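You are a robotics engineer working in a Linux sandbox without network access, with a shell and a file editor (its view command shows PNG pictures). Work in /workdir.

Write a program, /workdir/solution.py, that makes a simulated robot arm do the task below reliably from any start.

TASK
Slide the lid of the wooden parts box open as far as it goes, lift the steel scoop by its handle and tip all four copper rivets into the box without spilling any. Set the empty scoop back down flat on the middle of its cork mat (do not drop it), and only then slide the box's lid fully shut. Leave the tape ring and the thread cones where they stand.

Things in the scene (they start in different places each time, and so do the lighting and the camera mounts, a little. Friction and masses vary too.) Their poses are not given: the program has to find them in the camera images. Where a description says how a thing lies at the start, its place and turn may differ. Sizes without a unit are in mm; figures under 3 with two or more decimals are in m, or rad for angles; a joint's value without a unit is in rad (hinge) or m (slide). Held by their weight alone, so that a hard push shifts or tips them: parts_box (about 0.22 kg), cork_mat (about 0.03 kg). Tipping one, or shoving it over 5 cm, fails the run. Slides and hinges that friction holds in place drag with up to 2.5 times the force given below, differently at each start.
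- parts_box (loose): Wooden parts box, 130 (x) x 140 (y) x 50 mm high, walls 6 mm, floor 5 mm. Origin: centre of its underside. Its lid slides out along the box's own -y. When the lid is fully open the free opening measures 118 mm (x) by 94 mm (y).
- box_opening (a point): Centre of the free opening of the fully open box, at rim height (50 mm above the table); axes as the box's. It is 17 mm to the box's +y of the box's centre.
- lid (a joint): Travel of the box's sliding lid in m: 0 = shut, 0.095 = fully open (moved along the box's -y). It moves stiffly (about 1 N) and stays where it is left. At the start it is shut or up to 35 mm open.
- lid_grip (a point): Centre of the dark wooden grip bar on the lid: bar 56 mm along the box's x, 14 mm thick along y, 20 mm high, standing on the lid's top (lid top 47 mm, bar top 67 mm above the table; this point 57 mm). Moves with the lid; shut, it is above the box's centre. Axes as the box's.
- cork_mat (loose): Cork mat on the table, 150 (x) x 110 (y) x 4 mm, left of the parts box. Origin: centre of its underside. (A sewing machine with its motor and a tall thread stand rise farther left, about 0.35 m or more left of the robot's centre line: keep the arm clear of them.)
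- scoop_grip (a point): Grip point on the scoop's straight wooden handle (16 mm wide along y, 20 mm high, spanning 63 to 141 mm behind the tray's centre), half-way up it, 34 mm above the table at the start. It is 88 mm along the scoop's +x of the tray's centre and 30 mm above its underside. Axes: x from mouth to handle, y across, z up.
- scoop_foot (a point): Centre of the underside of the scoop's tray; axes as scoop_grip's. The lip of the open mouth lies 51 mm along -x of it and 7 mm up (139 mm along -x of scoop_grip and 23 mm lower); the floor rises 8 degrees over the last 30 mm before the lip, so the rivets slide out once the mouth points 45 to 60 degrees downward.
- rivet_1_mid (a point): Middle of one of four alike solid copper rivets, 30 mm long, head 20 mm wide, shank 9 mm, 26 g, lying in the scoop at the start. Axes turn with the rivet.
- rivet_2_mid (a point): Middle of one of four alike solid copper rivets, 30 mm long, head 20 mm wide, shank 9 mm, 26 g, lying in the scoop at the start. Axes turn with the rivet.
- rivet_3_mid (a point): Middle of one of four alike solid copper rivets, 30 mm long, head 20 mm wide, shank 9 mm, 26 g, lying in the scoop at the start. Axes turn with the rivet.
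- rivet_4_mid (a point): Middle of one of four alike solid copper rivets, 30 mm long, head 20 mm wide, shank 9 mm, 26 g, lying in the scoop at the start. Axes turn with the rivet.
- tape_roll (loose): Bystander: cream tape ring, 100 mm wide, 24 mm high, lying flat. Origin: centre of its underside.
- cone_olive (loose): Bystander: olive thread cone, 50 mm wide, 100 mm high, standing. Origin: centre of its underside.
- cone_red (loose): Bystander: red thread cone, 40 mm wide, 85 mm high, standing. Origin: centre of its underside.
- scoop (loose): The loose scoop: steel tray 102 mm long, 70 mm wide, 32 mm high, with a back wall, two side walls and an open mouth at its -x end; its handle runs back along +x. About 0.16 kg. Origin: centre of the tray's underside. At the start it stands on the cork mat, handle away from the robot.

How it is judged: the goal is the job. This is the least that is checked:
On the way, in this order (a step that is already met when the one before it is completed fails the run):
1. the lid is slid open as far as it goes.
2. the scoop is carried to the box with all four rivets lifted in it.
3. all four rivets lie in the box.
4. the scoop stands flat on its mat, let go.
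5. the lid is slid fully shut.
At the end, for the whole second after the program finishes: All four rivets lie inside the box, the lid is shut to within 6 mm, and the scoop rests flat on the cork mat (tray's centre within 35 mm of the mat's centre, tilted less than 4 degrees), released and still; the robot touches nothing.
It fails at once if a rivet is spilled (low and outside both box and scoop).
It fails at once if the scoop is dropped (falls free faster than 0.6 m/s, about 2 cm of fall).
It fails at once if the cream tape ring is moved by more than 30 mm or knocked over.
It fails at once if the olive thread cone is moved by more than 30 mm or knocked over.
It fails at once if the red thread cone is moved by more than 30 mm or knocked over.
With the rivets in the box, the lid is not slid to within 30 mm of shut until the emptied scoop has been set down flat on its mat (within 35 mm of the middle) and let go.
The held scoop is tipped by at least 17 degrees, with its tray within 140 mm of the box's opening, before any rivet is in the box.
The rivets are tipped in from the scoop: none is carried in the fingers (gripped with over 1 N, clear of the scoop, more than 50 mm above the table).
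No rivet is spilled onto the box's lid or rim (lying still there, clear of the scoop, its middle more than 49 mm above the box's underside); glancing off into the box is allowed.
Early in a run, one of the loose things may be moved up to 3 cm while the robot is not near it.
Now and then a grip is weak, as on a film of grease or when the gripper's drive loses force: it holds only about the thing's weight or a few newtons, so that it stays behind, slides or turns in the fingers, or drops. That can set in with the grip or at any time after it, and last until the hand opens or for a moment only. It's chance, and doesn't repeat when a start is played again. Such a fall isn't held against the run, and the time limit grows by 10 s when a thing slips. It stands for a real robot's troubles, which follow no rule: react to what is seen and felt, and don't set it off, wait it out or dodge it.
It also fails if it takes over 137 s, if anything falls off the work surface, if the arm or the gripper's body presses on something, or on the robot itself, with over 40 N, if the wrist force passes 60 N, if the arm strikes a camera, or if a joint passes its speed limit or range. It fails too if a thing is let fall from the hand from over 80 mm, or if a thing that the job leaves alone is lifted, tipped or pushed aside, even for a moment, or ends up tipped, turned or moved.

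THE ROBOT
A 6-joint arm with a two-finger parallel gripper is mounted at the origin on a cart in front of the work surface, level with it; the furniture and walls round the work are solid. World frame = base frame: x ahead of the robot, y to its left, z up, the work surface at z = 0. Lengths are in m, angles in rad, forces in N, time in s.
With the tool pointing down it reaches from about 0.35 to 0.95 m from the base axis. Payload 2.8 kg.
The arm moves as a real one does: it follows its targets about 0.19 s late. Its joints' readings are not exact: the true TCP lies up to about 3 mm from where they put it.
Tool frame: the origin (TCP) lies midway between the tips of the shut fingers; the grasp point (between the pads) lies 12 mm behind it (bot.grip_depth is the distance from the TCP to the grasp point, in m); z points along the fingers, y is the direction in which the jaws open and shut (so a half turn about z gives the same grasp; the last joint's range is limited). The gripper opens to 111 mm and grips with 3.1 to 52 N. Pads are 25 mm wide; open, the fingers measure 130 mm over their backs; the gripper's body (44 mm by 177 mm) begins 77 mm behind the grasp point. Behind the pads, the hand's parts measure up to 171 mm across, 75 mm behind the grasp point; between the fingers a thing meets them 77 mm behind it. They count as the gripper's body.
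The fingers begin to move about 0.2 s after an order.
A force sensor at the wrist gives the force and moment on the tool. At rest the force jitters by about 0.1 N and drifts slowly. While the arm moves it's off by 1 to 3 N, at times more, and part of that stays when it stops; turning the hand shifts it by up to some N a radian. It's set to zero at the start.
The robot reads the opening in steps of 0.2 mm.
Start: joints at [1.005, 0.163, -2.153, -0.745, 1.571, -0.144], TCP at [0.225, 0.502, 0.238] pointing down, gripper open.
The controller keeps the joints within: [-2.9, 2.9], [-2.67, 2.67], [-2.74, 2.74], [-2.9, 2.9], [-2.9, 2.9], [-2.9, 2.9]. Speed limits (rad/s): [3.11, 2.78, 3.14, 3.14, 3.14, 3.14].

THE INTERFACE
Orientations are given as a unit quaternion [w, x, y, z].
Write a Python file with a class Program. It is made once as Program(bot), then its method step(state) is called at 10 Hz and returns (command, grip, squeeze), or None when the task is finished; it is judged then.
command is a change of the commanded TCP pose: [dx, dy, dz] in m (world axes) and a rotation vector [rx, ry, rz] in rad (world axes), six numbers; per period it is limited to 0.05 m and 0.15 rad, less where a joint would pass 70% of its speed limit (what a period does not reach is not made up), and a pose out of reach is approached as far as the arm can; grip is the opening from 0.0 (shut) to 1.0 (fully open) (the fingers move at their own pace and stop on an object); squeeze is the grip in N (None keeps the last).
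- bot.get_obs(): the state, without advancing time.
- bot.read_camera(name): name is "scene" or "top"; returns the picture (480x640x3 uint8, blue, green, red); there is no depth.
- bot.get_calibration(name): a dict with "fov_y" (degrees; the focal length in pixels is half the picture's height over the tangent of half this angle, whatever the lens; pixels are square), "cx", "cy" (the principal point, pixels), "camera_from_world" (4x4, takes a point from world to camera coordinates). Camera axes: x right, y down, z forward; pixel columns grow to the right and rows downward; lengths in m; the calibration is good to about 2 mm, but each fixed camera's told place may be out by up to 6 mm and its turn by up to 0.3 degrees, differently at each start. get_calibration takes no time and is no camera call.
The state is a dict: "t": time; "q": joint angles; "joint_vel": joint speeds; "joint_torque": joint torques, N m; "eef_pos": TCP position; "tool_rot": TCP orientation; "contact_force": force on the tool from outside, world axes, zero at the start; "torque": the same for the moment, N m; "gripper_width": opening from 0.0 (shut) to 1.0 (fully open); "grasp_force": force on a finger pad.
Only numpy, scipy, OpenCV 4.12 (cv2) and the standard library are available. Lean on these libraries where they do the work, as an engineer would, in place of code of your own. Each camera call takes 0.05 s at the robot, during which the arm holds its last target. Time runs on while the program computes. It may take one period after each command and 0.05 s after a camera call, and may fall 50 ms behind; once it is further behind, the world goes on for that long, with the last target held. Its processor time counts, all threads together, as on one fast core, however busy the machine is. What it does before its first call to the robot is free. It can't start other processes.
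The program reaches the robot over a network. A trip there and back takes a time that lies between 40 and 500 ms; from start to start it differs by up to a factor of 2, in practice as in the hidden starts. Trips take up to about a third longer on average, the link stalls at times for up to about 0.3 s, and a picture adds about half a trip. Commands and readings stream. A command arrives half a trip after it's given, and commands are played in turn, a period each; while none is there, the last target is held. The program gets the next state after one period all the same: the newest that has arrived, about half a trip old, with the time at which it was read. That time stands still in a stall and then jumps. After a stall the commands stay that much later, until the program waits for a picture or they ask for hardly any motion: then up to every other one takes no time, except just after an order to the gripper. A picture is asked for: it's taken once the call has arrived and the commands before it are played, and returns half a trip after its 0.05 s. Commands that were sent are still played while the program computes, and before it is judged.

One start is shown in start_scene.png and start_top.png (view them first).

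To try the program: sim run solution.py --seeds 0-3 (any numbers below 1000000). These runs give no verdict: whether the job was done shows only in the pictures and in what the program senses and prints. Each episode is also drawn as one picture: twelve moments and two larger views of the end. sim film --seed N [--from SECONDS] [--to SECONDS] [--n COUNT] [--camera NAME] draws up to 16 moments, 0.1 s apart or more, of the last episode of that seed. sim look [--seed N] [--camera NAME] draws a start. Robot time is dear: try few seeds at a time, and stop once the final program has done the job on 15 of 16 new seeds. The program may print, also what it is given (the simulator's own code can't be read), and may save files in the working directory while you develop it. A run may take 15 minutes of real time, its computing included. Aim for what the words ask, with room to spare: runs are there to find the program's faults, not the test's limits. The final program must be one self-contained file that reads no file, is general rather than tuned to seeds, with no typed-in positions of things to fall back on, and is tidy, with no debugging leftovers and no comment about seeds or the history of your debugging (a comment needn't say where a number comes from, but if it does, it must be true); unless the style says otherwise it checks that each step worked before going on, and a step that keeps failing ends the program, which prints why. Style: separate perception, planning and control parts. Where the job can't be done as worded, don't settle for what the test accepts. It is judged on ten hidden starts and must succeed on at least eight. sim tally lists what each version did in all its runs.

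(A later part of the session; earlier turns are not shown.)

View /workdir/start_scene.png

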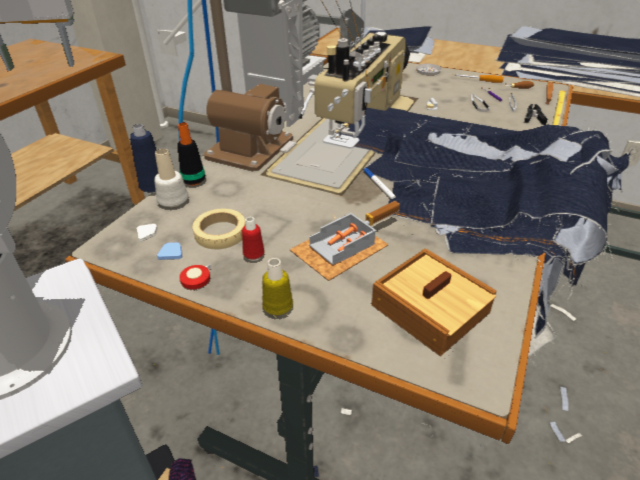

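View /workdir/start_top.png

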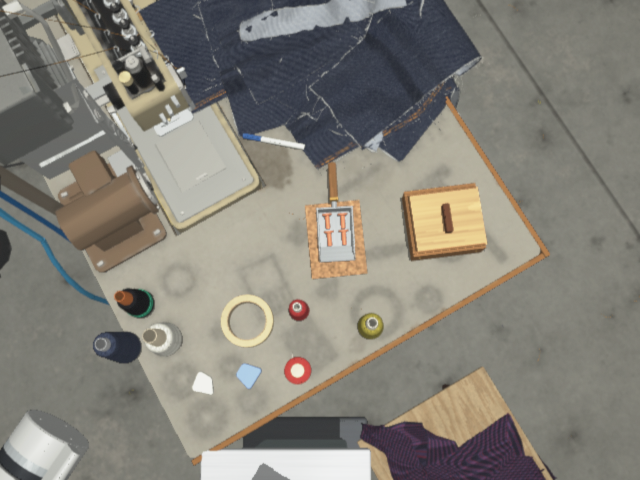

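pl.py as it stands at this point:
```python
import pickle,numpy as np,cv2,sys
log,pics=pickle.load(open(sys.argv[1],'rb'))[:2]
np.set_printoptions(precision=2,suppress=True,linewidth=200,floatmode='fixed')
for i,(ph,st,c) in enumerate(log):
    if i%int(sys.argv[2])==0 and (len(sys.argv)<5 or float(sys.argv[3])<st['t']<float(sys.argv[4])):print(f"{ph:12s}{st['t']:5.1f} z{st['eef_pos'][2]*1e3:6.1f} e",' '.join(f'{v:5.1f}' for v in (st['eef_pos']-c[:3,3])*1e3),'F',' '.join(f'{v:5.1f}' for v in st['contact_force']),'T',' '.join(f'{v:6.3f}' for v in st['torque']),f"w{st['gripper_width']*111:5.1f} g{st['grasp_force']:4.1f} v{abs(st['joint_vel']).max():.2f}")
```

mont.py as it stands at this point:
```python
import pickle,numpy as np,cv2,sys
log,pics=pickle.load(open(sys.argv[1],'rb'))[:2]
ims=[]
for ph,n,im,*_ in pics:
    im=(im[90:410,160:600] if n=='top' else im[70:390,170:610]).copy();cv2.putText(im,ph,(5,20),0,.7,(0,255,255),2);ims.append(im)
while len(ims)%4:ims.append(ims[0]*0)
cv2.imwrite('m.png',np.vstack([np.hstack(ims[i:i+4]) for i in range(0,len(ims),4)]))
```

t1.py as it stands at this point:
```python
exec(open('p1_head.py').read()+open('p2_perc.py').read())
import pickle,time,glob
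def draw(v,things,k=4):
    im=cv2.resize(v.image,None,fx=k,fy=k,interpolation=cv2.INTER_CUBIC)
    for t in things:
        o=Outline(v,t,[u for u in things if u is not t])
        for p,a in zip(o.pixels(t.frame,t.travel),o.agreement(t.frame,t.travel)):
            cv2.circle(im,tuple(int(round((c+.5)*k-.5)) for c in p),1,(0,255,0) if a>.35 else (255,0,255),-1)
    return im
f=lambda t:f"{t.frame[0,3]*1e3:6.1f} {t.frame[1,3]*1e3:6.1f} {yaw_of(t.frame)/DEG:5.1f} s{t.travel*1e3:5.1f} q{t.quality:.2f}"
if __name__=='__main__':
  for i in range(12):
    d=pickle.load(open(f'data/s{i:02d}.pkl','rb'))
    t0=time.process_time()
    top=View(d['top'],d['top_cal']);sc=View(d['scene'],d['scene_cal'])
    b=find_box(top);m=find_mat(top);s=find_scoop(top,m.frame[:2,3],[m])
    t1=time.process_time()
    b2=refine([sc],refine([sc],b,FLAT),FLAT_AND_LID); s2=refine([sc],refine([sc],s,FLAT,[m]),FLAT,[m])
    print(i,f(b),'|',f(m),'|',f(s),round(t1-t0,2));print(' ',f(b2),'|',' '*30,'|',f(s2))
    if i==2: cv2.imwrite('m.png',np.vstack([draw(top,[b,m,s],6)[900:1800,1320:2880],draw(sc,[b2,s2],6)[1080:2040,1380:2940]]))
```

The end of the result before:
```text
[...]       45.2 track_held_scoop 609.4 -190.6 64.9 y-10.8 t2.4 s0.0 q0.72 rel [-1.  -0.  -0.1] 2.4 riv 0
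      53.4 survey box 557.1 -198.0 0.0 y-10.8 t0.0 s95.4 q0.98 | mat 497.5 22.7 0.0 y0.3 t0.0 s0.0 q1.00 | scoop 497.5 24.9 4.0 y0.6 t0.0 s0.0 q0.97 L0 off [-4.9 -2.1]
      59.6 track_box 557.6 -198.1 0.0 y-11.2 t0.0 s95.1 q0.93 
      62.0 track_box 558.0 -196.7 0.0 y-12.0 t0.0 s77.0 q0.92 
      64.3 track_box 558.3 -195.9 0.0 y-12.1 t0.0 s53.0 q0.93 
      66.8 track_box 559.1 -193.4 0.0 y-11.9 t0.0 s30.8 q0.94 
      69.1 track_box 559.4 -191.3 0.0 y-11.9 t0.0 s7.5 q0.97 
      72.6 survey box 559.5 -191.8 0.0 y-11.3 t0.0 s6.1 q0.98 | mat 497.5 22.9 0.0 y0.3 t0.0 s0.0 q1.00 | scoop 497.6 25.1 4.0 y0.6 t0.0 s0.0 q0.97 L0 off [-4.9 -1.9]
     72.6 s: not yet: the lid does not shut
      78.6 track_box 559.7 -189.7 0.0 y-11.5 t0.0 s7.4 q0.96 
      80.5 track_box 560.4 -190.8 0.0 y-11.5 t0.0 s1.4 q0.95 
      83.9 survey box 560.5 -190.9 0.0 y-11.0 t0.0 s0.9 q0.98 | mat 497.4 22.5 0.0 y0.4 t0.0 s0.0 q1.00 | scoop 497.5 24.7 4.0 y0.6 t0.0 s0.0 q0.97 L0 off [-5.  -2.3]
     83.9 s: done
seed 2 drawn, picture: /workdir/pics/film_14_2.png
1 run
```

```bash
cd /workdir; python3 pl.py data/r67.862.pkl 2 12 23; python3 pl.py data/r67.862.pkl 3 29 51;  python3 pl.py data/r67.862.pkl 2 58.5 70; python3 mont.py data/r67.862.pkl
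```

View /workdir/m.png

```text
reach.settl  12.1 z  70.0 e   0.1   0.5   9.0 F  -0.3   0.0  -0.7 T  0.001 -0.001  0.001 w 50.0 g 0.0 v0.17
slide.set_f  12.4 z  62.3 e   0.3   0.5   1.3 F  -0.0   0.0   0.0 T  0.008  0.010  0.006 w 50.0 g 0.0 v0.03
slide.set_f  12.6 z  62.5 e   0.6   0.2   1.5 F   0.0  -0.6  -0.1 T -0.006  0.025  0.007 w 50.0 g 0.0 v0.00
slide.set_f  12.8 z  62.5 e   0.7   0.2   1.5 F   0.1  -0.3   0.2 T  0.002  0.000  0.010 w 50.0 g 0.0 v0.00
slide.set_f  12.9 z  61.5 e   0.3   0.4   0.5 F  -0.3  -0.6   0.1 T -0.012  0.004 -0.014 w 45.1 g 0.0 v0.00
slide.set_f  13.1 z  61.5 e   0.3   0.4   0.5 F  -0.5  -1.3   0.4 T -0.098  0.031 -0.020 w 20.6 g 0.0 v0.01
slide.set_f  13.3 z  61.5 e   0.3   0.4   0.5 F  -0.2  -0.5  -0.0 T -0.016  0.014 -0.004 w 13.9 g 5.0 v0.00
open_.slide  14.1 z  61.5 e   0.3   0.4   1.0 F  -0.1  -0.4   0.0 T -0.015  0.008 -0.001 w 13.9 g 5.0 v0.00
open_.slide  14.3 z  61.4 e   0.3   1.3   1.5 F   1.2  -0.9   5.0 T -0.130 -0.215  0.000 w 13.9 g 5.0 v0.00
open_.slide  14.5 z  61.4 e   1.1   5.4   3.3 F  -0.5   0.0   2.2 T  0.045  0.082  0.004 w 13.9 g 5.0 v0.00
open_.slide  14.7 z  61.4 e   2.2  10.3   5.3 F  -1.6   0.8   8.9 T  0.244  0.356  0.000 w 13.9 g 5.0 v0.03
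open_.slide  14.9 z  60.7 e   2.9  14.2   6.7 F   1.0   1.6   8.5 T  0.353 -0.230 -0.004 w 13.9 g 5.0 v0.02
open_.slide  15.1 z  58.0 e   1.5  14.8   5.7 F  -0.0   2.3   8.8 T  0.337 -0.242 -0.021 w 13.9 g 5.0 v0.04
slide.wait   15.3 z  55.4 e  -0.5  12.3   3.4 F   0.3   2.0   8.6 T  0.333 -0.222 -0.010 w 13.9 g 5.0 v0.04
slide.wait   15.5 z  52.1 e  -2.6   7.0   0.1 F  -0.6   2.4   9.5 T  0.353 -0.031 -0.020 w 13.9 g 5.0 v0.04
slide.set_f  15.7 z  50.9 e  -3.1   4.1  -1.1 F   0.8   2.1   9.1 T  0.334 -0.084  0.018 w 13.9 g 5.0 v0.02
slide.set_f  16.5 z  50.5 e  -3.4   2.9  -1.5 F  -0.3   2.0   8.6 T  0.334 -0.018  0.001 w 13.9 g 5.0 v0.00
slide.set_f  16.6 z  50.5 e  -3.3   2.9  -1.5 F   0.0   1.9   8.8 T  0.334 -0.047  0.014 w 13.9 g 5.0 v0.00
slide.set_f  16.8 z  50.3 e  -3.4   2.9  -1.7 F   0.5  -0.4   1.0 T -0.043 -0.051  0.010 w 16.6 g 0.0 v0.01
open_.sprea  17.1 z  51.5 e  -1.0   1.3  -4.1 F  -0.0  -0.0  -0.1 T -0.011 -0.014  0.002 w 33.8 g 0.0 v0.02
open_.sprea  17.3 z  52.2 e   0.0   0.6 -21.8 F  -0.1  -0.1  -0.3 T -0.009  0.002 -0.004 w 34.0 g 0.0 v0.01
open_.sprea  17.4 z  52.4 e   0.3   0.5 -32.6 F  -0.2  -0.0  -0.4 T  0.006  0.032 -0.006 w 34.0 g 0.0 v0.00
open_.sprea  17.7 z  52.9 e  -3.5  -9.2 -32.1 F  -0.9  -0.2  -1.1 T  0.017  0.009  0.013 w 34.0 g 0.0 v0.18
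open_.sprea  17.9 z  74.1 e  -5.3 -34.1 -10.9 F  -0.4   0.2   0.8 T -0.004  0.021 -0.012 w 34.0 g 0.0 v0.26
open_.sprea  18.1 z  86.1 e  -9.4 -64.9   1.1 F   0.1  -0.1   0.6 T  0.006 -0.002  0.001 w 34.0 g 0.0 v0.04
open_.sprea  18.2 z  86.8 e  -9.3 -75.3   1.8 F   0.9  -0.5   1.0 T -0.047 -0.038 -0.007 w 18.8 g 0.0 v0.15
sprea.reach  18.4 z  84.6 e  -7.9 -51.4   0.8 F   0.4   1.2  -0.2 T -0.007  0.013 -0.008 w  0.9 g 0.0 v0.26
sprea.reach  18.7 z  85.5 e  -2.7 -20.2   8.0 F   0.7  -1.0  -0.0 T  0.024 -0.002  0.001 w  0.4 g 0.0 v0.20
sprea.reach  18.9 z  85.6 e  -0.4  -4.4  19.3 F   0.5   0.6  -0.2 T  0.007  0.000  0.003 w  0.4 g 0.0 v0.09
sprea.reach  19.0 z  85.6 e   0.3  -1.1  31.9 F  -0.0   0.5  -0.4 T  0.015  0.008 -0.012 w  0.4 g 0.0 v0.03
sprea.reach  19.3 z  81.5 e   1.6  -0.6  39.0 F  -0.1  -1.2   0.4 T  0.002 -0.005 -0.007 w  0.4 g 0.0 v0.15
sprea.reach  19.4 z  72.5 e   0.2   0.1  36.2 F  -0.4   0.2  -0.8 T -0.000  0.006  0.002 w  0.4 g 0.0 v0.12
reach.settl  19.7 z  59.7 e   0.3   0.2  24.7 F   0.5  -0.6   0.1 T  0.002  0.002  0.008 w  0.4 g 0.0 v0.18
reach.settl  19.9 z  47.1 e  -0.7   0.7  12.1 F  -0.8  -0.6  -0.5 T -0.010  0.005  0.017 w  0.4 g 0.0 v0.15
reach.settl  20.1 z  38.6 e  -1.4   1.0   3.6 F  -0.3  -0.3   0.4 T  0.007 -0.004 -0.002 w  0.4 g 0.0 v0.08
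reach.settl  20.3 z  35.0 e  -1.7   1.1  -0.0 F  -0.2  -0.2   0.0 T -0.012 -0.005  0.009 w  0.4 g 0.0 v0.02
sprea.wait   20.4 z  35.1 e  -1.2   0.9   0.1 F  -0.3  -0.2   0.2 T  0.003 -0.003 -0.003 w  0.4 g 0.0 v0.02
open_.sprea  20.7 z  35.8 e   0.3   2.1   0.8 F  -0.0  -0.2  -0.2 T -0.005  0.003  0.005 w  0.4 g 0.0 v0.00
open_.sprea  20.9 z  35.6 e   1.1   5.4   0.6 F  -0.2  -0.8  -0.2 T -0.005 -0.005  0.007 w  0.4 g 0.0 v0.01
open_.sprea  21.1 z  35.2 e   1.6   8.8   0.2 F   0.1   0.1   0.0 T -0.001  0.017 -0.009 w 15.0 g 0.0 v0.00
open_.sprea  21.3 z  35.3 e   2.5  12.1   0.3 F  -0.5   0.4  -0.1 T -0.014  0.014 -0.010 w 19.2 g 0.0 v0.05
open_.sprea  21.5 z  35.6 e   3.0  13.2   0.6 F  -0.5  -0.1  -1.0 T  0.038 -0.007 -0.004 w 25.6 g 1.7 v0.05
open_.sprea  21.6 z  35.8 e   2.7  11.6   0.8 F  -0.7  -0.2  -1.0 T  0.065 -0.007 -0.012 w 32.3 g 1.7 v0.04
open_.sprea  21.9 z  36.2 e   2.6  10.2   1.2 F   0.6  -1.0  -0.9 T  0.094 -0.001  0.011 w 39.4 g 1.7 v0.03
open_.sprea  22.0 z  36.5 e   2.9  10.5   1.5 F  -0.1  -0.5  -1.5 T  0.045  0.015  0.012 w 45.3 g 1.9 v0.03
open_.sprea  22.3 z  36.8 e   2.7   8.3   1.8 F  -0.0  -0.2  -0.9 T  0.042 -0.019  0.017 w 52.8 g 1.7 v0.03
sprea.settl  22.5 z  36.3 e   1.8   5.3   1.3 F   0.0  -0.2   0.9 T  0.023 -0.050  0.029 w 59.5 g 1.6 v0.03
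sprea.settl  22.7 z  35.9 e   1.0   2.0   0.9 F   0.5  -1.2   3.3 T -0.141 -0.122  0.003 w 66.3 g 2.2 v0.02
sprea.set_f  22.9 z  35.8 e   0.5   0.3   0.8 F   0.2  -1.3   4.2 T -0.198 -0.056  0.004 w 70.5 g 2.5 v0.01
work_.reach  29.2 z 137.8 e   0.1   0.4  55.5 F  -0.4  -0.5   0.3 T  0.066 -0.352 -0.001 w 50.0 g 0.0 v0.11
work_.reach  29.5 z 114.6 e   1.1   0.4  67.0 F   1.6  -0.3   0.4 T  0.046 -0.370 -0.004 w 50.0 g 0.0 v0.25
work_.reach  29.8 z  81.7 e   0.3   0.4  54.8 F  -1.5   0.4  -0.2 T  0.024 -0.383 -0.008 w 50.0 g 0.0 v0.26
reach.settl  30.1 z  48.9 e   0.2   0.4  24.3 F   0.4  -0.6  -0.1 T  0.046 -0.394  0.018 w 50.0 g 0.0 v0.21
reach.settl  30.4 z  28.3 e  -0.0   0.4   3.8 F  -0.3  -0.4   0.1 T  0.046 -0.398  0.003 w 50.0 g 0.0 v0.07
work_.set_f  30.6 z  25.8 e   0.6   0.4   1.2 F  -0.6  -0.3  -0.0 T  0.053 -0.379 -0.014 w 50.0 g 0.0 v0.01
work_.set_f  31.0 z  25.8 e   0.6   0.4   1.2 F  -0.2  -0.2   0.3 T  0.049 -0.373 -0.001 w 50.0 g 0.0 v0.01
work_.set_f  31.3 z  24.9 e   0.1   0.3   0.3 F   0.5  -1.2  -0.2 T -0.029 -0.436  0.056 w 18.3 g 0.1 v0.00
work_.deliv  31.6 z  24.9 e   0.2   0.2  -0.8 F   0.1  -0.4  -0.7 T  0.016 -0.462  0.006 w 15.7 g49.7 v0.00
work_.deliv  31.9 z  24.9 e   0.1   0.2 -10.2 F   0.1  -0.1  -0.5 T  0.018 -0.468  0.016 w 15.7 g49.7 v0.00
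deliv.settl  32.2 z  24.9 e   0.1   0.1 -13.7 F  -0.0  -0.0  -0.7 T  0.004 -0.461  0.011 w 15.7 g49.7 v0.00
deliv.settl  32.5 z  29.8 e  -1.8   0.3  -8.8 F  -0.6   0.4  -2.6 T  0.085 -0.820 -0.002 w 15.7 g49.7 v0.09
deliv.settl  32.8 z  37.6 e  -2.1   0.2  -0.9 F  -0.4  -0.2  -2.7 T  0.104 -0.782 -0.018 w 15.7 g49.7 v0.01
work_.deliv  33.6 z  38.9 e  -6.7  15.7   0.4 F  -0.3  -0.3  -2.4 T  0.098 -0.824 -0.014 w 15.7 g49.7 v0.00
work_.deliv  33.9 z  39.2 e -22.0  50.4   0.6 F  -1.1  -0.1  -2.7 T  0.097 -0.831 -0.023 w 15.7 g49.7 v0.03
work_.deliv  34.2 z  44.2 e -25.2  64.6  -7.3 F   0.4   0.9  -1.9 T  0.115 -0.805 -0.054 w 15.7 g49.7 v0.15
work_.deliv  34.5 z  39.8 e -25.6  60.1 -37.8 F  -0.1  -0.1  -3.4 T  0.042 -0.836 -0.008 w 15.7 g49.7 v0.21
work_.deliv  34.8 z  51.6 e -25.7  59.3 -34.0 F   1.7  -1.1  -1.9 T -0.016 -0.838 -0.012 w 15.7 g49.7 v0.24
work_.deliv  35.1 z  76.3 e -30.2  71.8  -9.3 F  -0.5  -0.4  -3.4 T -0.001 -0.795 -0.020 w 15.7 g49.7 v0.25
work_.deliv  35.4 z  91.3 e -30.0  76.7   5.7 F  -1.3   2.2  -0.8 T -0.046 -0.807 -0.031 w 15.7 g49.7 v0.31
work_.deliv  35.7 z  89.6 e -25.0  62.8   4.0 F  -0.5  -0.5  -3.8 T -0.104 -0.813 -0.014 w 15.7 g49.7 v0.36
deliv.settl  36.0 z  89.5 e  -9.7  25.3   4.0 F   0.7  -0.4  -1.5 T -0.182 -0.807  0.012 w 15.7 g49.7 v0.35
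deliv.settl  36.3 z  87.8 e  -1.5   3.8   2.2 F  -0.6  -0.0  -2.8 T -0.181 -0.824  0.023 w 15.7 g49.7 v0.15
work_.deliv  37.1 z  85.9 e   0.2   0.4  -1.9 F   0.1  -0.3  -2.4 T -0.153 -0.814 -0.009 w 15.7 g49.7 v0.00
work_.deliv  37.4 z  85.8 e   1.0   0.3 -10.5 F  -0.2  -0.0  -2.6 T -0.155 -0.829 -0.010 w 15.7 g49.7 v0.00
work_.deliv  37.6 z  84.9 e   3.0  -0.1 -22.0 F   0.4  -0.9  -1.9 T -0.164 -0.808 -0.001 w 15.7 g49.7 v0.17
work_.deliv  38.0 z  95.6 e   5.6  -0.7 -21.5 F  -0.2  -0.7  -1.4 T -0.145 -0.704 -0.007 w 15.7 g49.7 v0.36
work_.deliv  38.3 z 100.9 e   8.7  -1.1 -25.6 F  -2.0  -0.8  -3.3 T -0.113 -0.651 -0.002 w 15.7 g49.7 v0.57
work_.deliv  38.6 z 113.1 e  11.7  -1.8 -22.7 F   0.7   0.4  -2.9 T -0.105 -0.550 -0.003 w 15.7 g49.7 v0.60
work_.deliv  38.9 z 123.3 e  14.4  -2.4 -22.7 F   0.3  -1.0  -1.0 T -0.028 -0.186 -0.008 w 15.7 g50.0 v0.60
work_.deliv  39.2 z 131.5 e  17.6  -3.0 -24.1 F  -0.5  -0.1  -1.4 T -0.038 -0.189 -0.003 w 15.7 g50.0 v0.61
work_.deliv  39.5 z 142.2 e  19.5  -3.3 -21.9 F   0.2   1.1  -2.0 T -0.011 -0.058  0.000 w 15.7 g50.0 v0.61
work_.deliv  39.8 z 150.7 e  22.7  -4.0 -20.8 F   0.3   0.4  -0.5 T  0.005  0.032  0.002 w 15.7 g50.0 v0.64
work_.deliv  40.1 z 161.5 e  23.0  -4.1 -16.2 F   0.1  -1.2  -1.8 T  0.043  0.165 -0.001 w 15.7 g50.0 v0.66
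work_.deliv  40.4 z 174.9 e  24.0  -4.6  -6.9 F  -0.2   0.9  -0.9 T  0.045  0.241 -0.001 w 15.7 g50.0 v0.70
deliv.wait   40.7 z 181.6 e  15.6  -3.2  -1.1 F   0.1  -0.2  -0.4 T  0.065  0.369 -0.006 w 15.7 g50.0 v0.73
deliv.wait   41.0 z 185.2 e   6.1  -1.4   2.5 F  -0.9  -0.5  -1.7 T  0.083  0.464 -0.004 w 15.7 g50.0 v0.48
deliv.wait   41.3 z 185.6 e   1.5  -0.3   2.8 F  -0.2  -0.1  -1.5 T  0.085  0.491 -0.001 w 15.7 g50.0 v0.10
work_.deliv  42.1 z 183.4 e  -3.4   1.0   2.3 F  -0.2  -0.2  -1.4 T  0.087  0.482  0.009 w 15.7 g50.0 v0.00
work_.deliv  42.4 z 183.4 e -17.5   3.7   9.8 F  -0.2  -0.4  -1.3 T  0.092  0.473  0.001 w 15.7 g50.0 v0.00
work_.deliv  42.7 z 172.3 e -32.7   3.1  10.9 F  -1.6  -0.1  -2.3 T  0.054  0.448 -0.014 w 15.7 g50.0 v0.73
work_.deliv  43.0 z 166.2 e -32.8   2.0  19.9 F  -0.1  -0.8  -1.2 T  0.065  0.273 -0.001 w 15.7 g50.0 v1.07
work_.deliv  43.3 z 154.4 e -28.3   1.1  24.1 F  -0.6   0.1  -1.3 T  0.021  0.139 -0.008 w 15.7 g50.0 v1.00
work_.deliv  43.6 z 147.0 e -21.4  -0.8  32.6 F   0.8  -0.6  -1.3 T -0.025 -0.043 -0.015 w 15.7 g50.0 v0.96
work_.deliv  43.8 z 136.7 e -19.2  -1.2  39.3 F   1.0   1.3  -1.5 T -0.029 -0.126  0.001 w 15.7 g50.0 v0.98
work_.deliv  44.2 z 114.8 e  -8.8  -3.2  28.0 F  -1.3  -0.6  -2.0 T -0.067 -0.386 -0.003 w 15.7 g50.0 v0.62
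deliv.settl  44.5 z 102.4 e  -4.0  -4.4  16.9 F  -0.5  -0.3  -1.3 T -0.115 -0.484 -0.027 w 15.7 g50.0 v0.92
deliv.settl  44.8 z  87.4 e  -2.8  -4.4   1.8 F  -0.3  -0.1  -1.8 T -0.125 -0.613 -0.009 w 15.7 g50.0 v0.49
deliv.settl  45.1 z  85.3 e  -1.4  -2.4  -0.3 F  -0.0   0.2  -1.8 T -0.117 -0.627 -0.005 w 15.7 g50.0 v0.06
work_.deliv  45.9 z  86.1 e   9.4 -18.7   0.5 F  -0.0  -0.6  -1.6 T -0.115 -0.645  0.006 w 15.7 g50.0 v0.00
work_.deliv  46.2 z  85.5 e  30.7 -61.4  -0.1 F   1.2  -0.6  -0.9 T -0.161 -0.651  0.016 w 15.7 g50.0 v0.10
work_.deliv  46.5 z  84.2 e  40.5 -84.8   0.9 F  -0.7  -0.9  -2.1 T -0.107 -0.637  0.001 w 15.7 g50.0 v0.33
work_.deliv  46.8 z  84.4 e  39.2 -81.9  24.3 F  -2.6  -0.7  -1.8 T -0.097 -0.641 -0.005 w 15.7 g50.0 v0.47
work_.deliv  47.1 z  82.1 e  35.4 -72.0  42.6 F  -0.2   0.7  -3.1 T -0.037 -0.613 -0.004 w 15.7 g50.0 v0.38
work_.deliv  47.4 z  62.2 e  37.7 -76.7  23.6 F  -0.6  -2.8  -1.5 T -0.049 -0.637 -0.012 w 15.7 g50.0 v0.31
deliv.set_d  47.7 z  40.1 e  23.3 -48.6   2.5 F  -0.1  -0.3  -0.6 T -0.029 -0.657  0.010 w 15.7 g50.0 v0.30
deliv.set_d  48.0 z  40.3 e   6.0  -9.8   7.7 F   0.0  -0.9  -1.4 T  0.033 -0.627 -0.016 w 15.7 g50.0 v0.13
set_d.settl  48.3 z  38.7 e   1.0  -0.3   6.1 F   0.0  -0.2  -1.4 T  0.016 -0.629 -0.007 w 15.7 g50.0 v0.04
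set_d.settl  48.6 z  37.7 e   2.1  -0.1   5.2 F   0.5  -0.5  -1.2 T  0.022 -0.627  0.002 w 15.7 g50.0 v0.03
deliv.set_d  48.9 z  33.5 e   0.4   0.3   2.0 F  -0.1   0.0  -1.3 T -0.011 -0.655 -0.016 w 15.7 g50.0 v0.00
deliv.set_d  49.2 z  33.3 e   0.3   0.3   5.0 F  -0.3   0.1  -1.2 T -0.001 -0.638 -0.007 w 15.7 g50.0 v0.00
deliv.set_d  49.5 z  32.2 e   0.6   0.3   6.7 F   0.3  -0.3  -1.7 T -0.002 -0.635  0.003 w 15.7 g50.0 v0.02
set_d.wait   49.8 z  28.8 e   0.0   0.4   3.7 F  -0.0   0.4  -1.4 T -0.001 -0.647  0.005 w 15.7 g50.0 v0.02
set_d.wait   50.1 z  26.1 e   0.2   0.3   1.1 F   0.3   0.2   0.6 T -0.026 -0.241 -0.041 w 15.7 g50.0 v0.01
set_d.wait   50.4 z  25.9 e   0.3   0.4   0.8 F  -0.8   0.1   1.9 T -0.035  0.155 -0.073 w 15.7 g50.0 v0.01
let_g.set_f  50.7 z  25.8 e   0.3   0.3   0.7 F  -0.4   0.0   2.6 T -0.041  0.285 -0.072 w 15.7 g50.0 v0.00
slide.set_f  58.5 z  62.3 e   0.3   0.1   1.3 F  -0.2  -0.3   0.3 T -0.016  0.028  0.015 w 50.0 g 0.0 v0.01
slide.set_f  58.7 z  62.5 e   0.5   0.1   1.5 F   0.1   0.2   0.4 T -0.009  0.006 -0.015 w 50.0 g 0.0 v0.00
slide.set_f  58.9 z  62.1 e   0.4   0.2   1.1 F  -0.3   0.1  -0.2 T -0.019  0.020 -0.001 w 50.0 g 0.0 v0.01
slide.set_f  59.1 z  61.4 e   0.3   0.4   0.4 F  -0.2   0.0   0.1 T  0.005  0.005  0.015 w 45.1 g 0.0 v0.00
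slide.set_f  59.3 z  61.4 e   0.3   0.4   0.4 F   0.1  -0.3   0.2 T  0.001 -0.004 -0.003 w 22.6 g 0.0 v0.00
slide.set_f  59.5 z  61.4 e   0.3   0.4   0.4 F  -0.3  -0.2   0.4 T -0.009  0.042  0.013 w 13.9 g 5.0 v0.00
shut_.slide  60.3 z  61.4 e   0.3   0.5   0.9 F  -0.2  -0.4   0.4 T -0.023  0.046  0.028 w 13.9 g 5.0 v0.00
shut_.slide  60.5 z  61.4 e   0.1  -0.5   1.3 F  -0.2  -0.4   0.2 T -0.026  0.056  0.021 w 13.9 g 5.0 v0.00
shut_.slide  60.7 z  61.4 e  -0.8  -5.1   1.5 F  -0.1  -0.4   0.2 T -0.017  0.050  0.018 w 13.9 g 5.0 v0.00
shut_.slide  60.9 z  61.4 e  -1.6 -10.8   1.8 F  -1.3   0.2   4.1 T  0.094  0.278  0.029 w 13.9 g 5.0 v0.02
shut_.slide  61.1 z  61.3 e  -2.7 -16.2   2.0 F   0.8  -1.6   6.8 T -0.302 -0.139  0.006 w 13.9 g 5.0 v0.04
shut_.slide  61.3 z  61.0 e  -4.5 -21.1   2.1 F   0.7  -2.4   8.4 T -0.460 -0.076 -0.010 w 13.9 g 5.0 v0.04
shut_.slide  61.5 z  60.2 e  -4.5 -19.1   1.5 F   0.8  -2.5   8.6 T -0.420 -0.032  0.016 w 13.9 g 5.0 v0.05
slide.wait   61.7 z  59.3 e  -3.6 -13.2   0.6 F   0.0  -2.2   7.7 T -0.402  0.008  0.032 w 13.9 g 5.0 v0.05
slide.wait   61.9 z  58.7 e  -2.7  -7.9  -0.1 F   0.1  -1.3   8.6 T -0.386 -0.003  0.032 w 13.9 g 5.0 v0.04
shut_.slide  62.6 z  58.3 e  -2.1  -5.0   0.1 F  -0.0  -1.9   8.4 T -0.380  0.032  0.047 w 13.9 g 5.0 v0.00
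shut_.slide  62.9 z  58.3 e  -2.3  -5.9   0.5 F  -0.1  -1.9   8.2 T -0.371  0.036  0.056 w 13.9 g 5.0 v0.00
shut_.slide  63.0 z  58.3 e  -3.2 -10.4   0.7 F   0.0  -1.8   8.5 T -0.382  0.033  0.058 w 13.9 g 5.0 v0.00
shut_.slide  63.2 z  58.4 e  -4.2 -15.8   1.1 F  -1.5  -0.7   5.5 T -0.159  0.343  0.059 w 13.9 g 5.0 v0.00
shut_.slide  63.5 z  58.4 e  -5.1 -20.2   1.4 F  -0.8  -2.3   7.7 T -0.352  0.226  0.012 w 13.9 g 5.0 v0.02
shut_.slide  63.7 z  58.0 e  -5.2 -21.4   1.4 F  -0.7  -2.4   8.1 T -0.368  0.150  0.029 w 13.9 g 5.0 v0.04
shut_.slide  63.8 z  57.6 e  -4.8 -19.8   1.1 F  -1.0  -1.9   8.1 T -0.390  0.120  0.034 w 13.9 g 5.0 v0.04
slide.wait   64.1 z  57.0 e  -3.5 -13.4   0.5 F  -0.6  -2.8   8.5 T -0.392  0.080  0.030 w 13.9 g 5.0 v0.04
slide.wait   64.2 z  56.6 e  -2.6  -8.6   0.1 F  -0.3  -1.8   8.3 T -0.378  0.067  0.021 w 13.9 g 5.0 v0.04
shut_.slide  65.1 z  56.3 e  -1.8  -5.1   0.4 F  -0.6  -2.1   9.3 T -0.338  0.171  0.036 w 13.9 g 5.0 v0.00
shut_.slide  65.3 z  56.4 e  -2.0  -6.0   0.7 F  -0.9  -2.0   9.0 T -0.364  0.143  0.041 w 13.9 g 5.0 v0.00
shut_.slide  65.4 z  56.4 e  -2.9 -10.5   1.0 F  -1.0  -2.2   9.1 T -0.346  0.169  0.046 w 13.9 g 5.0 v0.00
shut_.slide  65.7 z  56.4 e  -3.9 -15.9   1.4 F  -1.5  -1.0   5.7 T -0.134  0.273  0.050 w 13.9 g 5.0 v0.00
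shut_.slide  65.9 z  56.4 e  -4.6 -19.5   1.6 F  -0.3  -1.9   7.1 T -0.351  0.179  0.007 w 13.9 g 5.0 v0.03
shut_.slide  66.1 z  56.2 e  -4.6 -20.7   1.8 F  -1.0  -2.9   8.3 T -0.363  0.231  0.018 w 13.9 g 5.0 v0.04
shut_.slide  66.2 z  55.9 e  -4.2 -19.0   1.6 F  -1.1  -2.0   8.3 T -0.378  0.191  0.030 w 13.9 g 5.0 v0.04
slide.wait   66.5 z  55.4 e  -2.9 -12.7   1.2 F  -1.6  -2.5   7.8 T -0.373  0.157  0.030 w 13.9 g 5.0 v0.04
slide.wait   66.7 z  55.2 e  -1.9  -7.8   0.9 F  -0.7  -1.7   7.9 T -0.364  0.168  0.017 w 13.9 g 5.0 v0.03
shut_.slide  67.4 z  55.0 e  -1.3  -5.3   1.3 F  -1.6  -1.6   8.9 T -0.335  0.232  0.022 w 13.9 g 5.0 v0.00
shut_.slide  67.6 z  55.0 e  -1.5  -6.2   1.6 F  -1.3  -1.8   8.9 T -0.360  0.228  0.019 w 13.9 g 5.0 v0.00
shut_.slide  67.8 z  55.0 e  -2.4 -10.7   1.9 F  -1.4  -1.6   8.9 T -0.334  0.227  0.030 w 13.9 g 5.0 v0.00
shut_.slide  68.0 z  55.1 e  -3.4 -16.1   2.3 F  -1.7  -0.9   5.0 T -0.137  0.273  0.014 w 13.9 g 5.0 v0.00
shut_.slide  68.2 z  55.0 e  -4.0 -19.8   2.6 F   0.1  -1.8   7.6 T -0.379  0.129 -0.007 w 13.9 g 5.0 v0.04
shut_.slide  68.4 z  54.5 e  -3.9 -20.2   2.4 F  -1.4  -1.4   8.2 T -0.361  0.239 -0.014 w 13.9 g 5.0 v0.04
shut_.slide  68.6 z  54.3 e  -3.4 -18.1   2.3 F  -1.5  -1.5   9.0 T -0.384  0.249 -0.014 w 13.9 g 5.0 v0.04
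slide.wait   68.8 z  54.1 e  -2.2 -12.7   2.1 F  -1.4  -1.0   9.3 T -0.371  0.239 -0.023 w 13.9 g 5.0 v0.05
slide.wait   69.0 z  53.9 e  -1.2  -7.5   1.9 F  -1.2  -1.7   9.2 T -0.375  0.243 -0.006 w 13.9 g 5.0 v0.03
slide.set_f  69.7 z  53.8 e  -0.6  -4.9   1.8 F  -1.7  -1.8   9.3 T -0.330  0.326 -0.010 w 13.9 g 5.0 v0.00
slide.set_f  70.0 z  53.8 e  -0.6  -4.9   1.8 F  -1.8  -1.8   9.4 T -0.336  0.322 -0.009 w 13.9 g 5.0 v0.00
```

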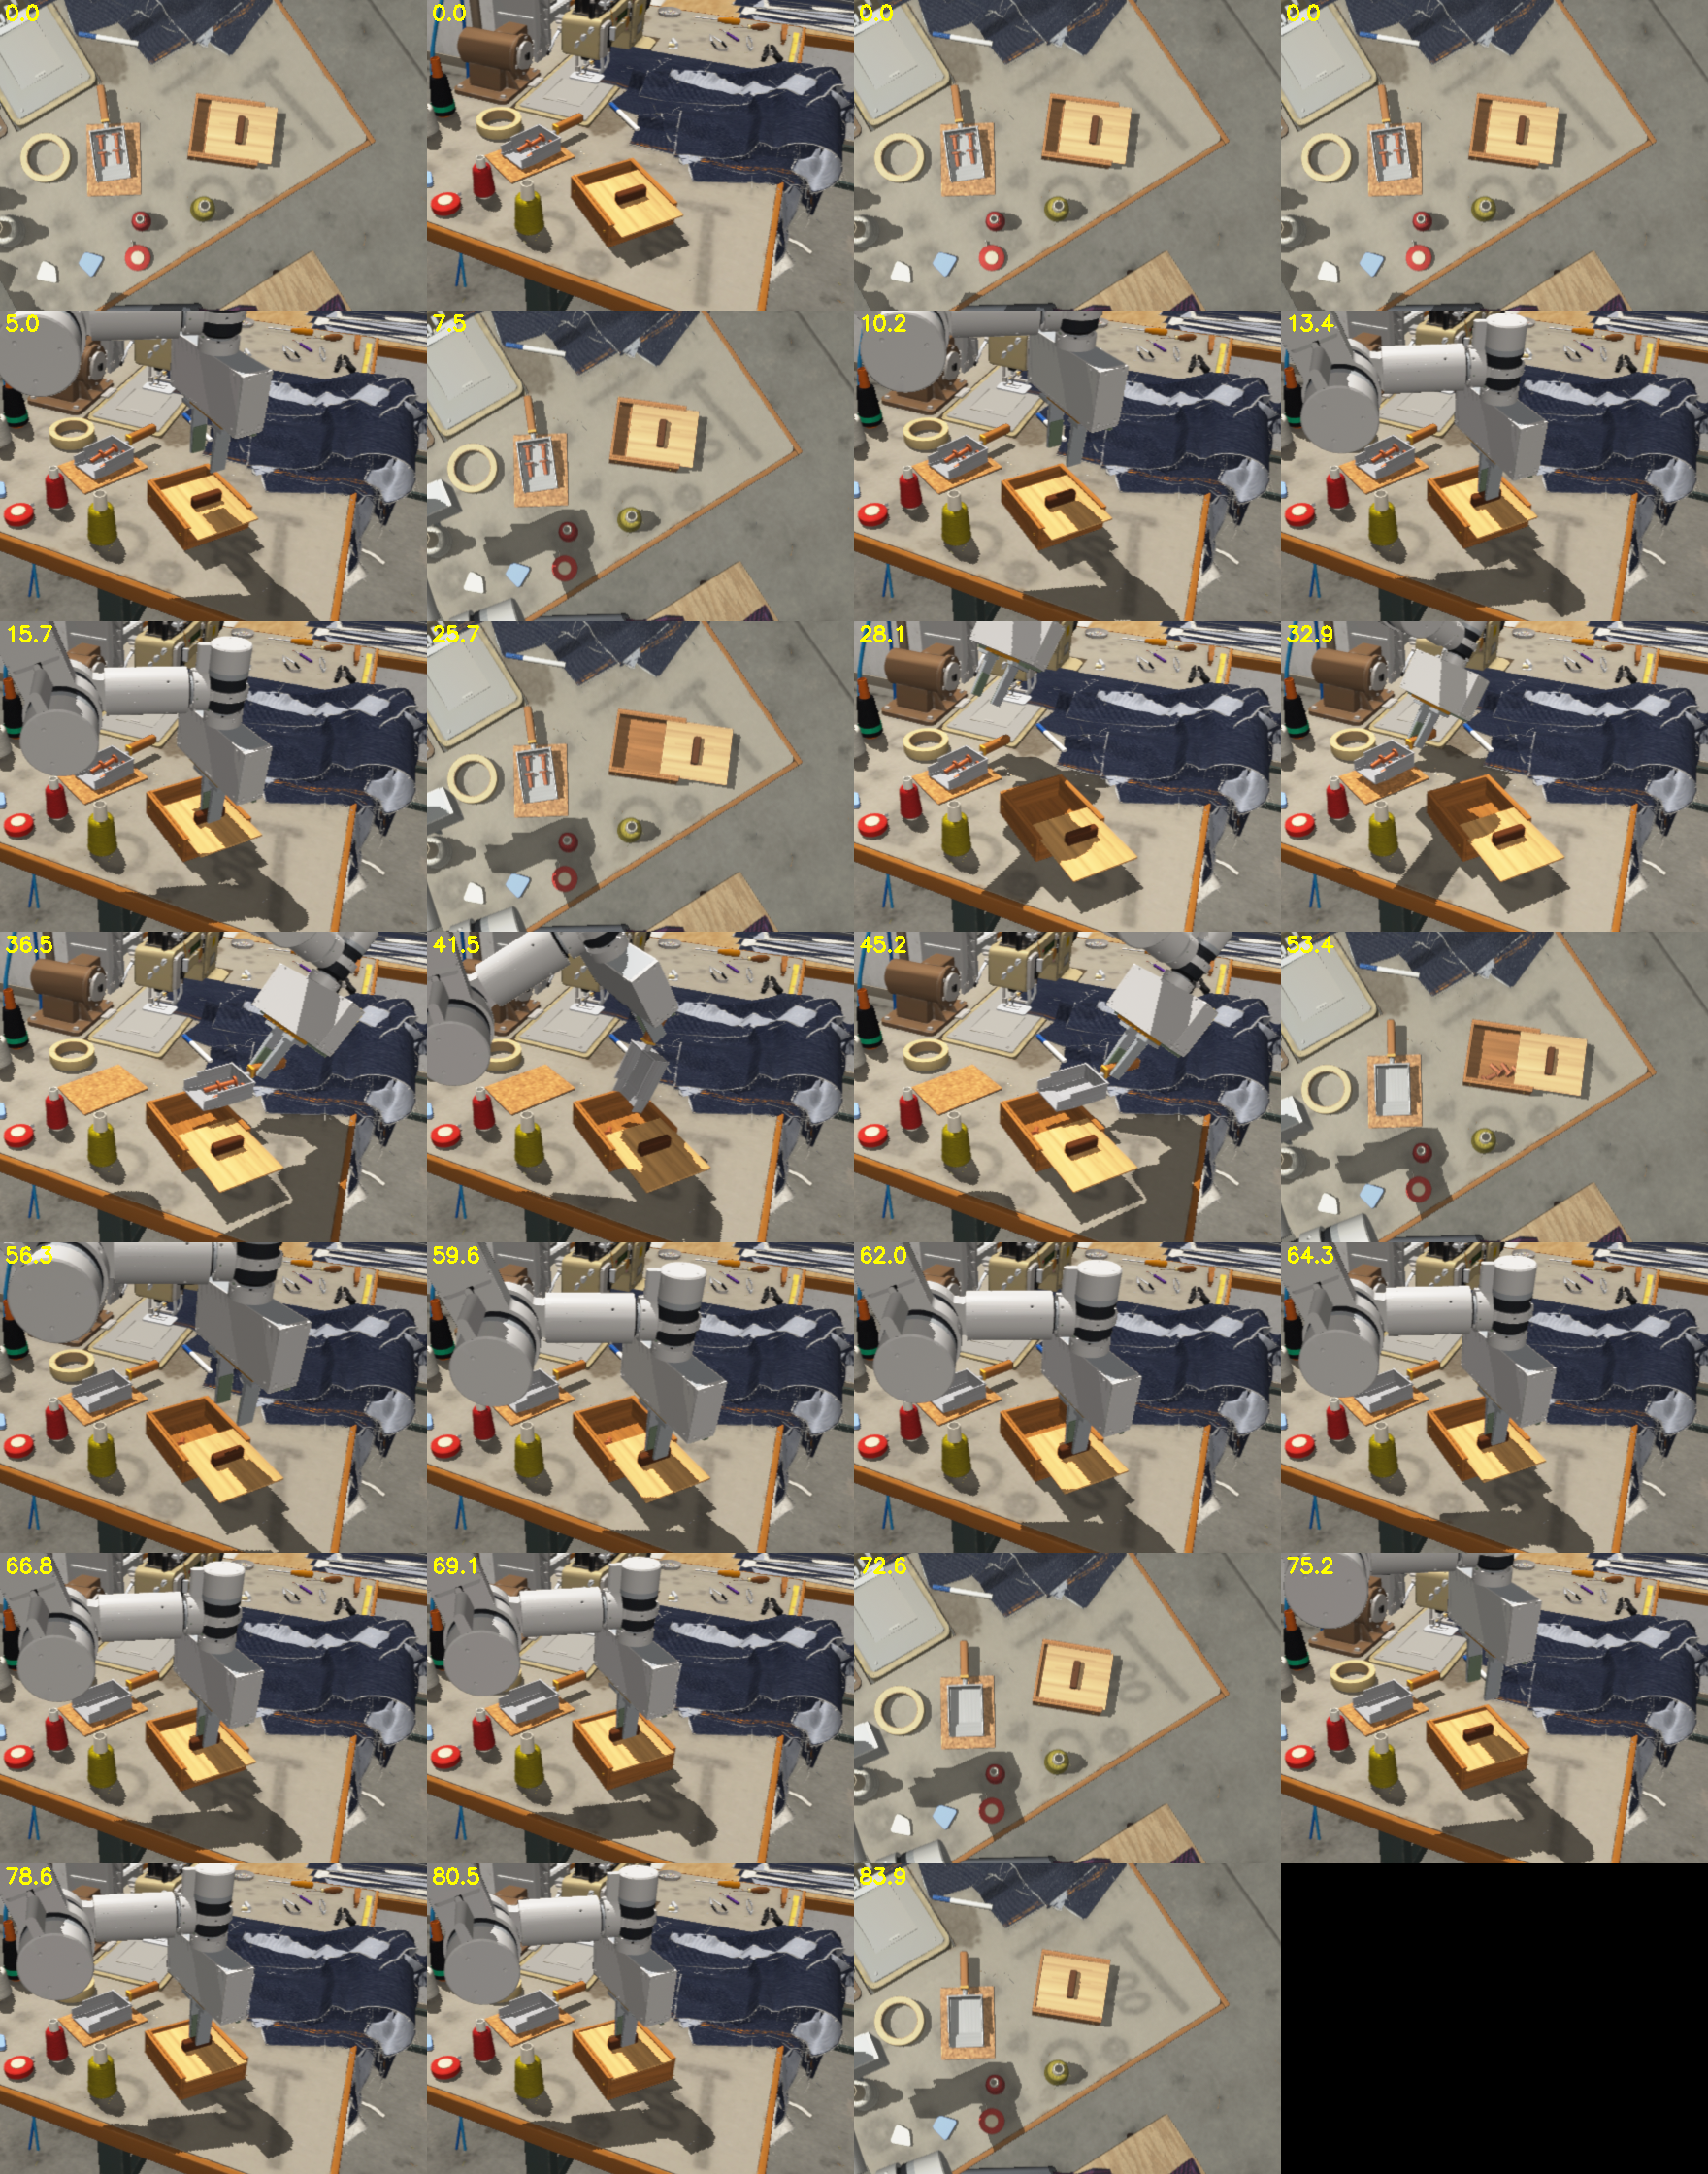

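```bash
cd /workdir; python3 pl.py data/r67.862.pkl 1 22.4 24.6; cat > t5.py <<'E'
from t1 import *
log,pics=pickle.load(open('data/r67.862.pkl','rb'))
p=[p for p in pics if p[0]=='53.4'][0];v=View(p[2],p[3])
c=(slice(160,300),slice(230,500));g=lambda a,lo,hi:cv2.cvtColor(np.clip((a-lo)/(hi-lo)*255,0,255).astype('u1'),8)
a=np.vstack([v.image[c],g((v.log[...,2]-v.log[...,1])[c],0,.6),g((v.log[...,2]+v.log[...,0]-2*v.log[...,1])[c],-.3,.3)])
cv2.imwrite('m.png',cv2.resize(a,None,fx=4,fy=4,interpolation=cv2.INTER_CUBIC))
E
python3 t5.py
```

View /workdir/m.png

```text
sprea.settl  22.5 z  36.3 e   1.8   5.3   1.3 F   0.0  -0.2   0.9 T  0.023 -0.050  0.029 w 59.5 g 1.6 v0.03
sprea.settl  22.6 z  35.9 e   1.3   3.4   0.9 F  -0.3   0.4   2.8 T  0.163  0.080 -0.015 w 63.0 g 1.5 v0.03
sprea.settl  22.7 z  35.9 e   1.0   2.0   0.9 F   0.5  -1.2   3.3 T -0.141 -0.122  0.003 w 66.3 g 2.2 v0.02
sprea.set_f  22.8 z  35.8 e   0.7   0.9   0.8 F  -0.1  -1.6   3.6 T -0.197 -0.071 -0.008 w 69.0 g 2.4 v0.01
sprea.set_f  22.9 z  35.8 e   0.5   0.3   0.8 F   0.2  -1.3   4.2 T -0.198 -0.056  0.004 w 70.5 g 2.5 v0.01
sprea.set_f  23.0 z  35.8 e   0.5   0.2   0.8 F   0.5  -1.2   4.5 T -0.183 -0.132 -0.015 w 71.0 g 2.4 v0.00
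sprea.wait   23.1 z  35.8 e   0.5   0.2   0.8 F   0.4  -1.0   5.0 T -0.164 -0.134 -0.015 w 71.0 g 2.4 v0.00
sprea.wait   23.1 z  35.8 e   0.5   0.2   0.8 F   0.5  -1.2   4.9 T -0.172 -0.131 -0.016 w 71.0 g 2.4 v0.00
sprea.wait   23.3 z  35.8 e   0.4   0.3   0.8 F   0.8  -1.1   4.9 T -0.167 -0.170 -0.009 w 71.0 g 2.3 v0.00
sprea.wait   23.4 z  35.7 e   0.4   0.2   0.7 F  -0.3  -1.5   5.4 T -0.231  0.025  0.002 w 75.2 g 2.9 v0.00
look.trans   23.5 z  35.7 e   0.4   0.2  -4.7 F  -1.2  -1.1   7.3 T -0.188  0.201  0.011 w 80.3 g12.2 v0.00
look.trans   23.6 z  35.8 e   0.4   0.2 -15.6 F  -1.1  -1.3   7.3 T -0.178  0.181  0.014 w 80.3 g12.2 v0.00
look.trans   23.7 z  35.4 e   0.1   0.3 -32.3 F   0.1  -0.4   0.5 T -0.022 -0.019  0.002 w 77.4 g 0.0 v0.03
look.trans   23.8 z  35.3 e   1.7  -3.1 -50.7 F   0.1  -0.2   0.6 T -0.023  0.018 -0.008 w 68.5 g 0.0 v0.00
look.trans   23.9 z  35.3 e   5.7 -11.5 -69.4 F   0.0  -0.3   0.3 T -0.003  0.006  0.000 w 54.6 g 0.0 v0.01
look.trans   23.9 z  34.5 e  11.4 -24.5 -89.3 F  -0.3  -0.8   0.4 T -0.035  0.000 -0.003 w 50.8 g 0.0 v0.08
look.trans   24.1 z  35.8 e  18.7 -42.2 -107.7 F  -0.2  -0.9  -1.3 T -0.002  0.002  0.009 w 50.2 g 0.0 v0.20
look.trans   24.2 z  50.8 e  31.2 -66.1 -107.4 F   0.9   0.7  -0.2 T -0.018  0.009  0.002 w 50.0 g 0.0 v0.42
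look.trans   24.2 z  62.8 e  45.7 -94.8 -105.1 F  -0.2  -0.8   0.4 T -0.013 -0.010 -0.000 w 50.0 g 0.0 v0.47
look.trans   24.4 z  88.0 e  59.7 -126.8 -84.7 F  -0.3  -1.5  -0.5 T -0.045 -0.007  0.006 w 50.0 g 0.0 v0.55
look.trans   24.5 z 105.0 e  71.8 -154.7 -71.1 F   0.4  -2.2   1.5 T -0.034 -0.021 -0.007 w 50.0 g 0.0 v0.60
look.trans   24.6 z 122.6 e  82.5 -177.3 -57.0 F   0.9  -3.0   0.5 T -0.027 -0.004  0.011 w 50.0 g 0.0 v0.66
```

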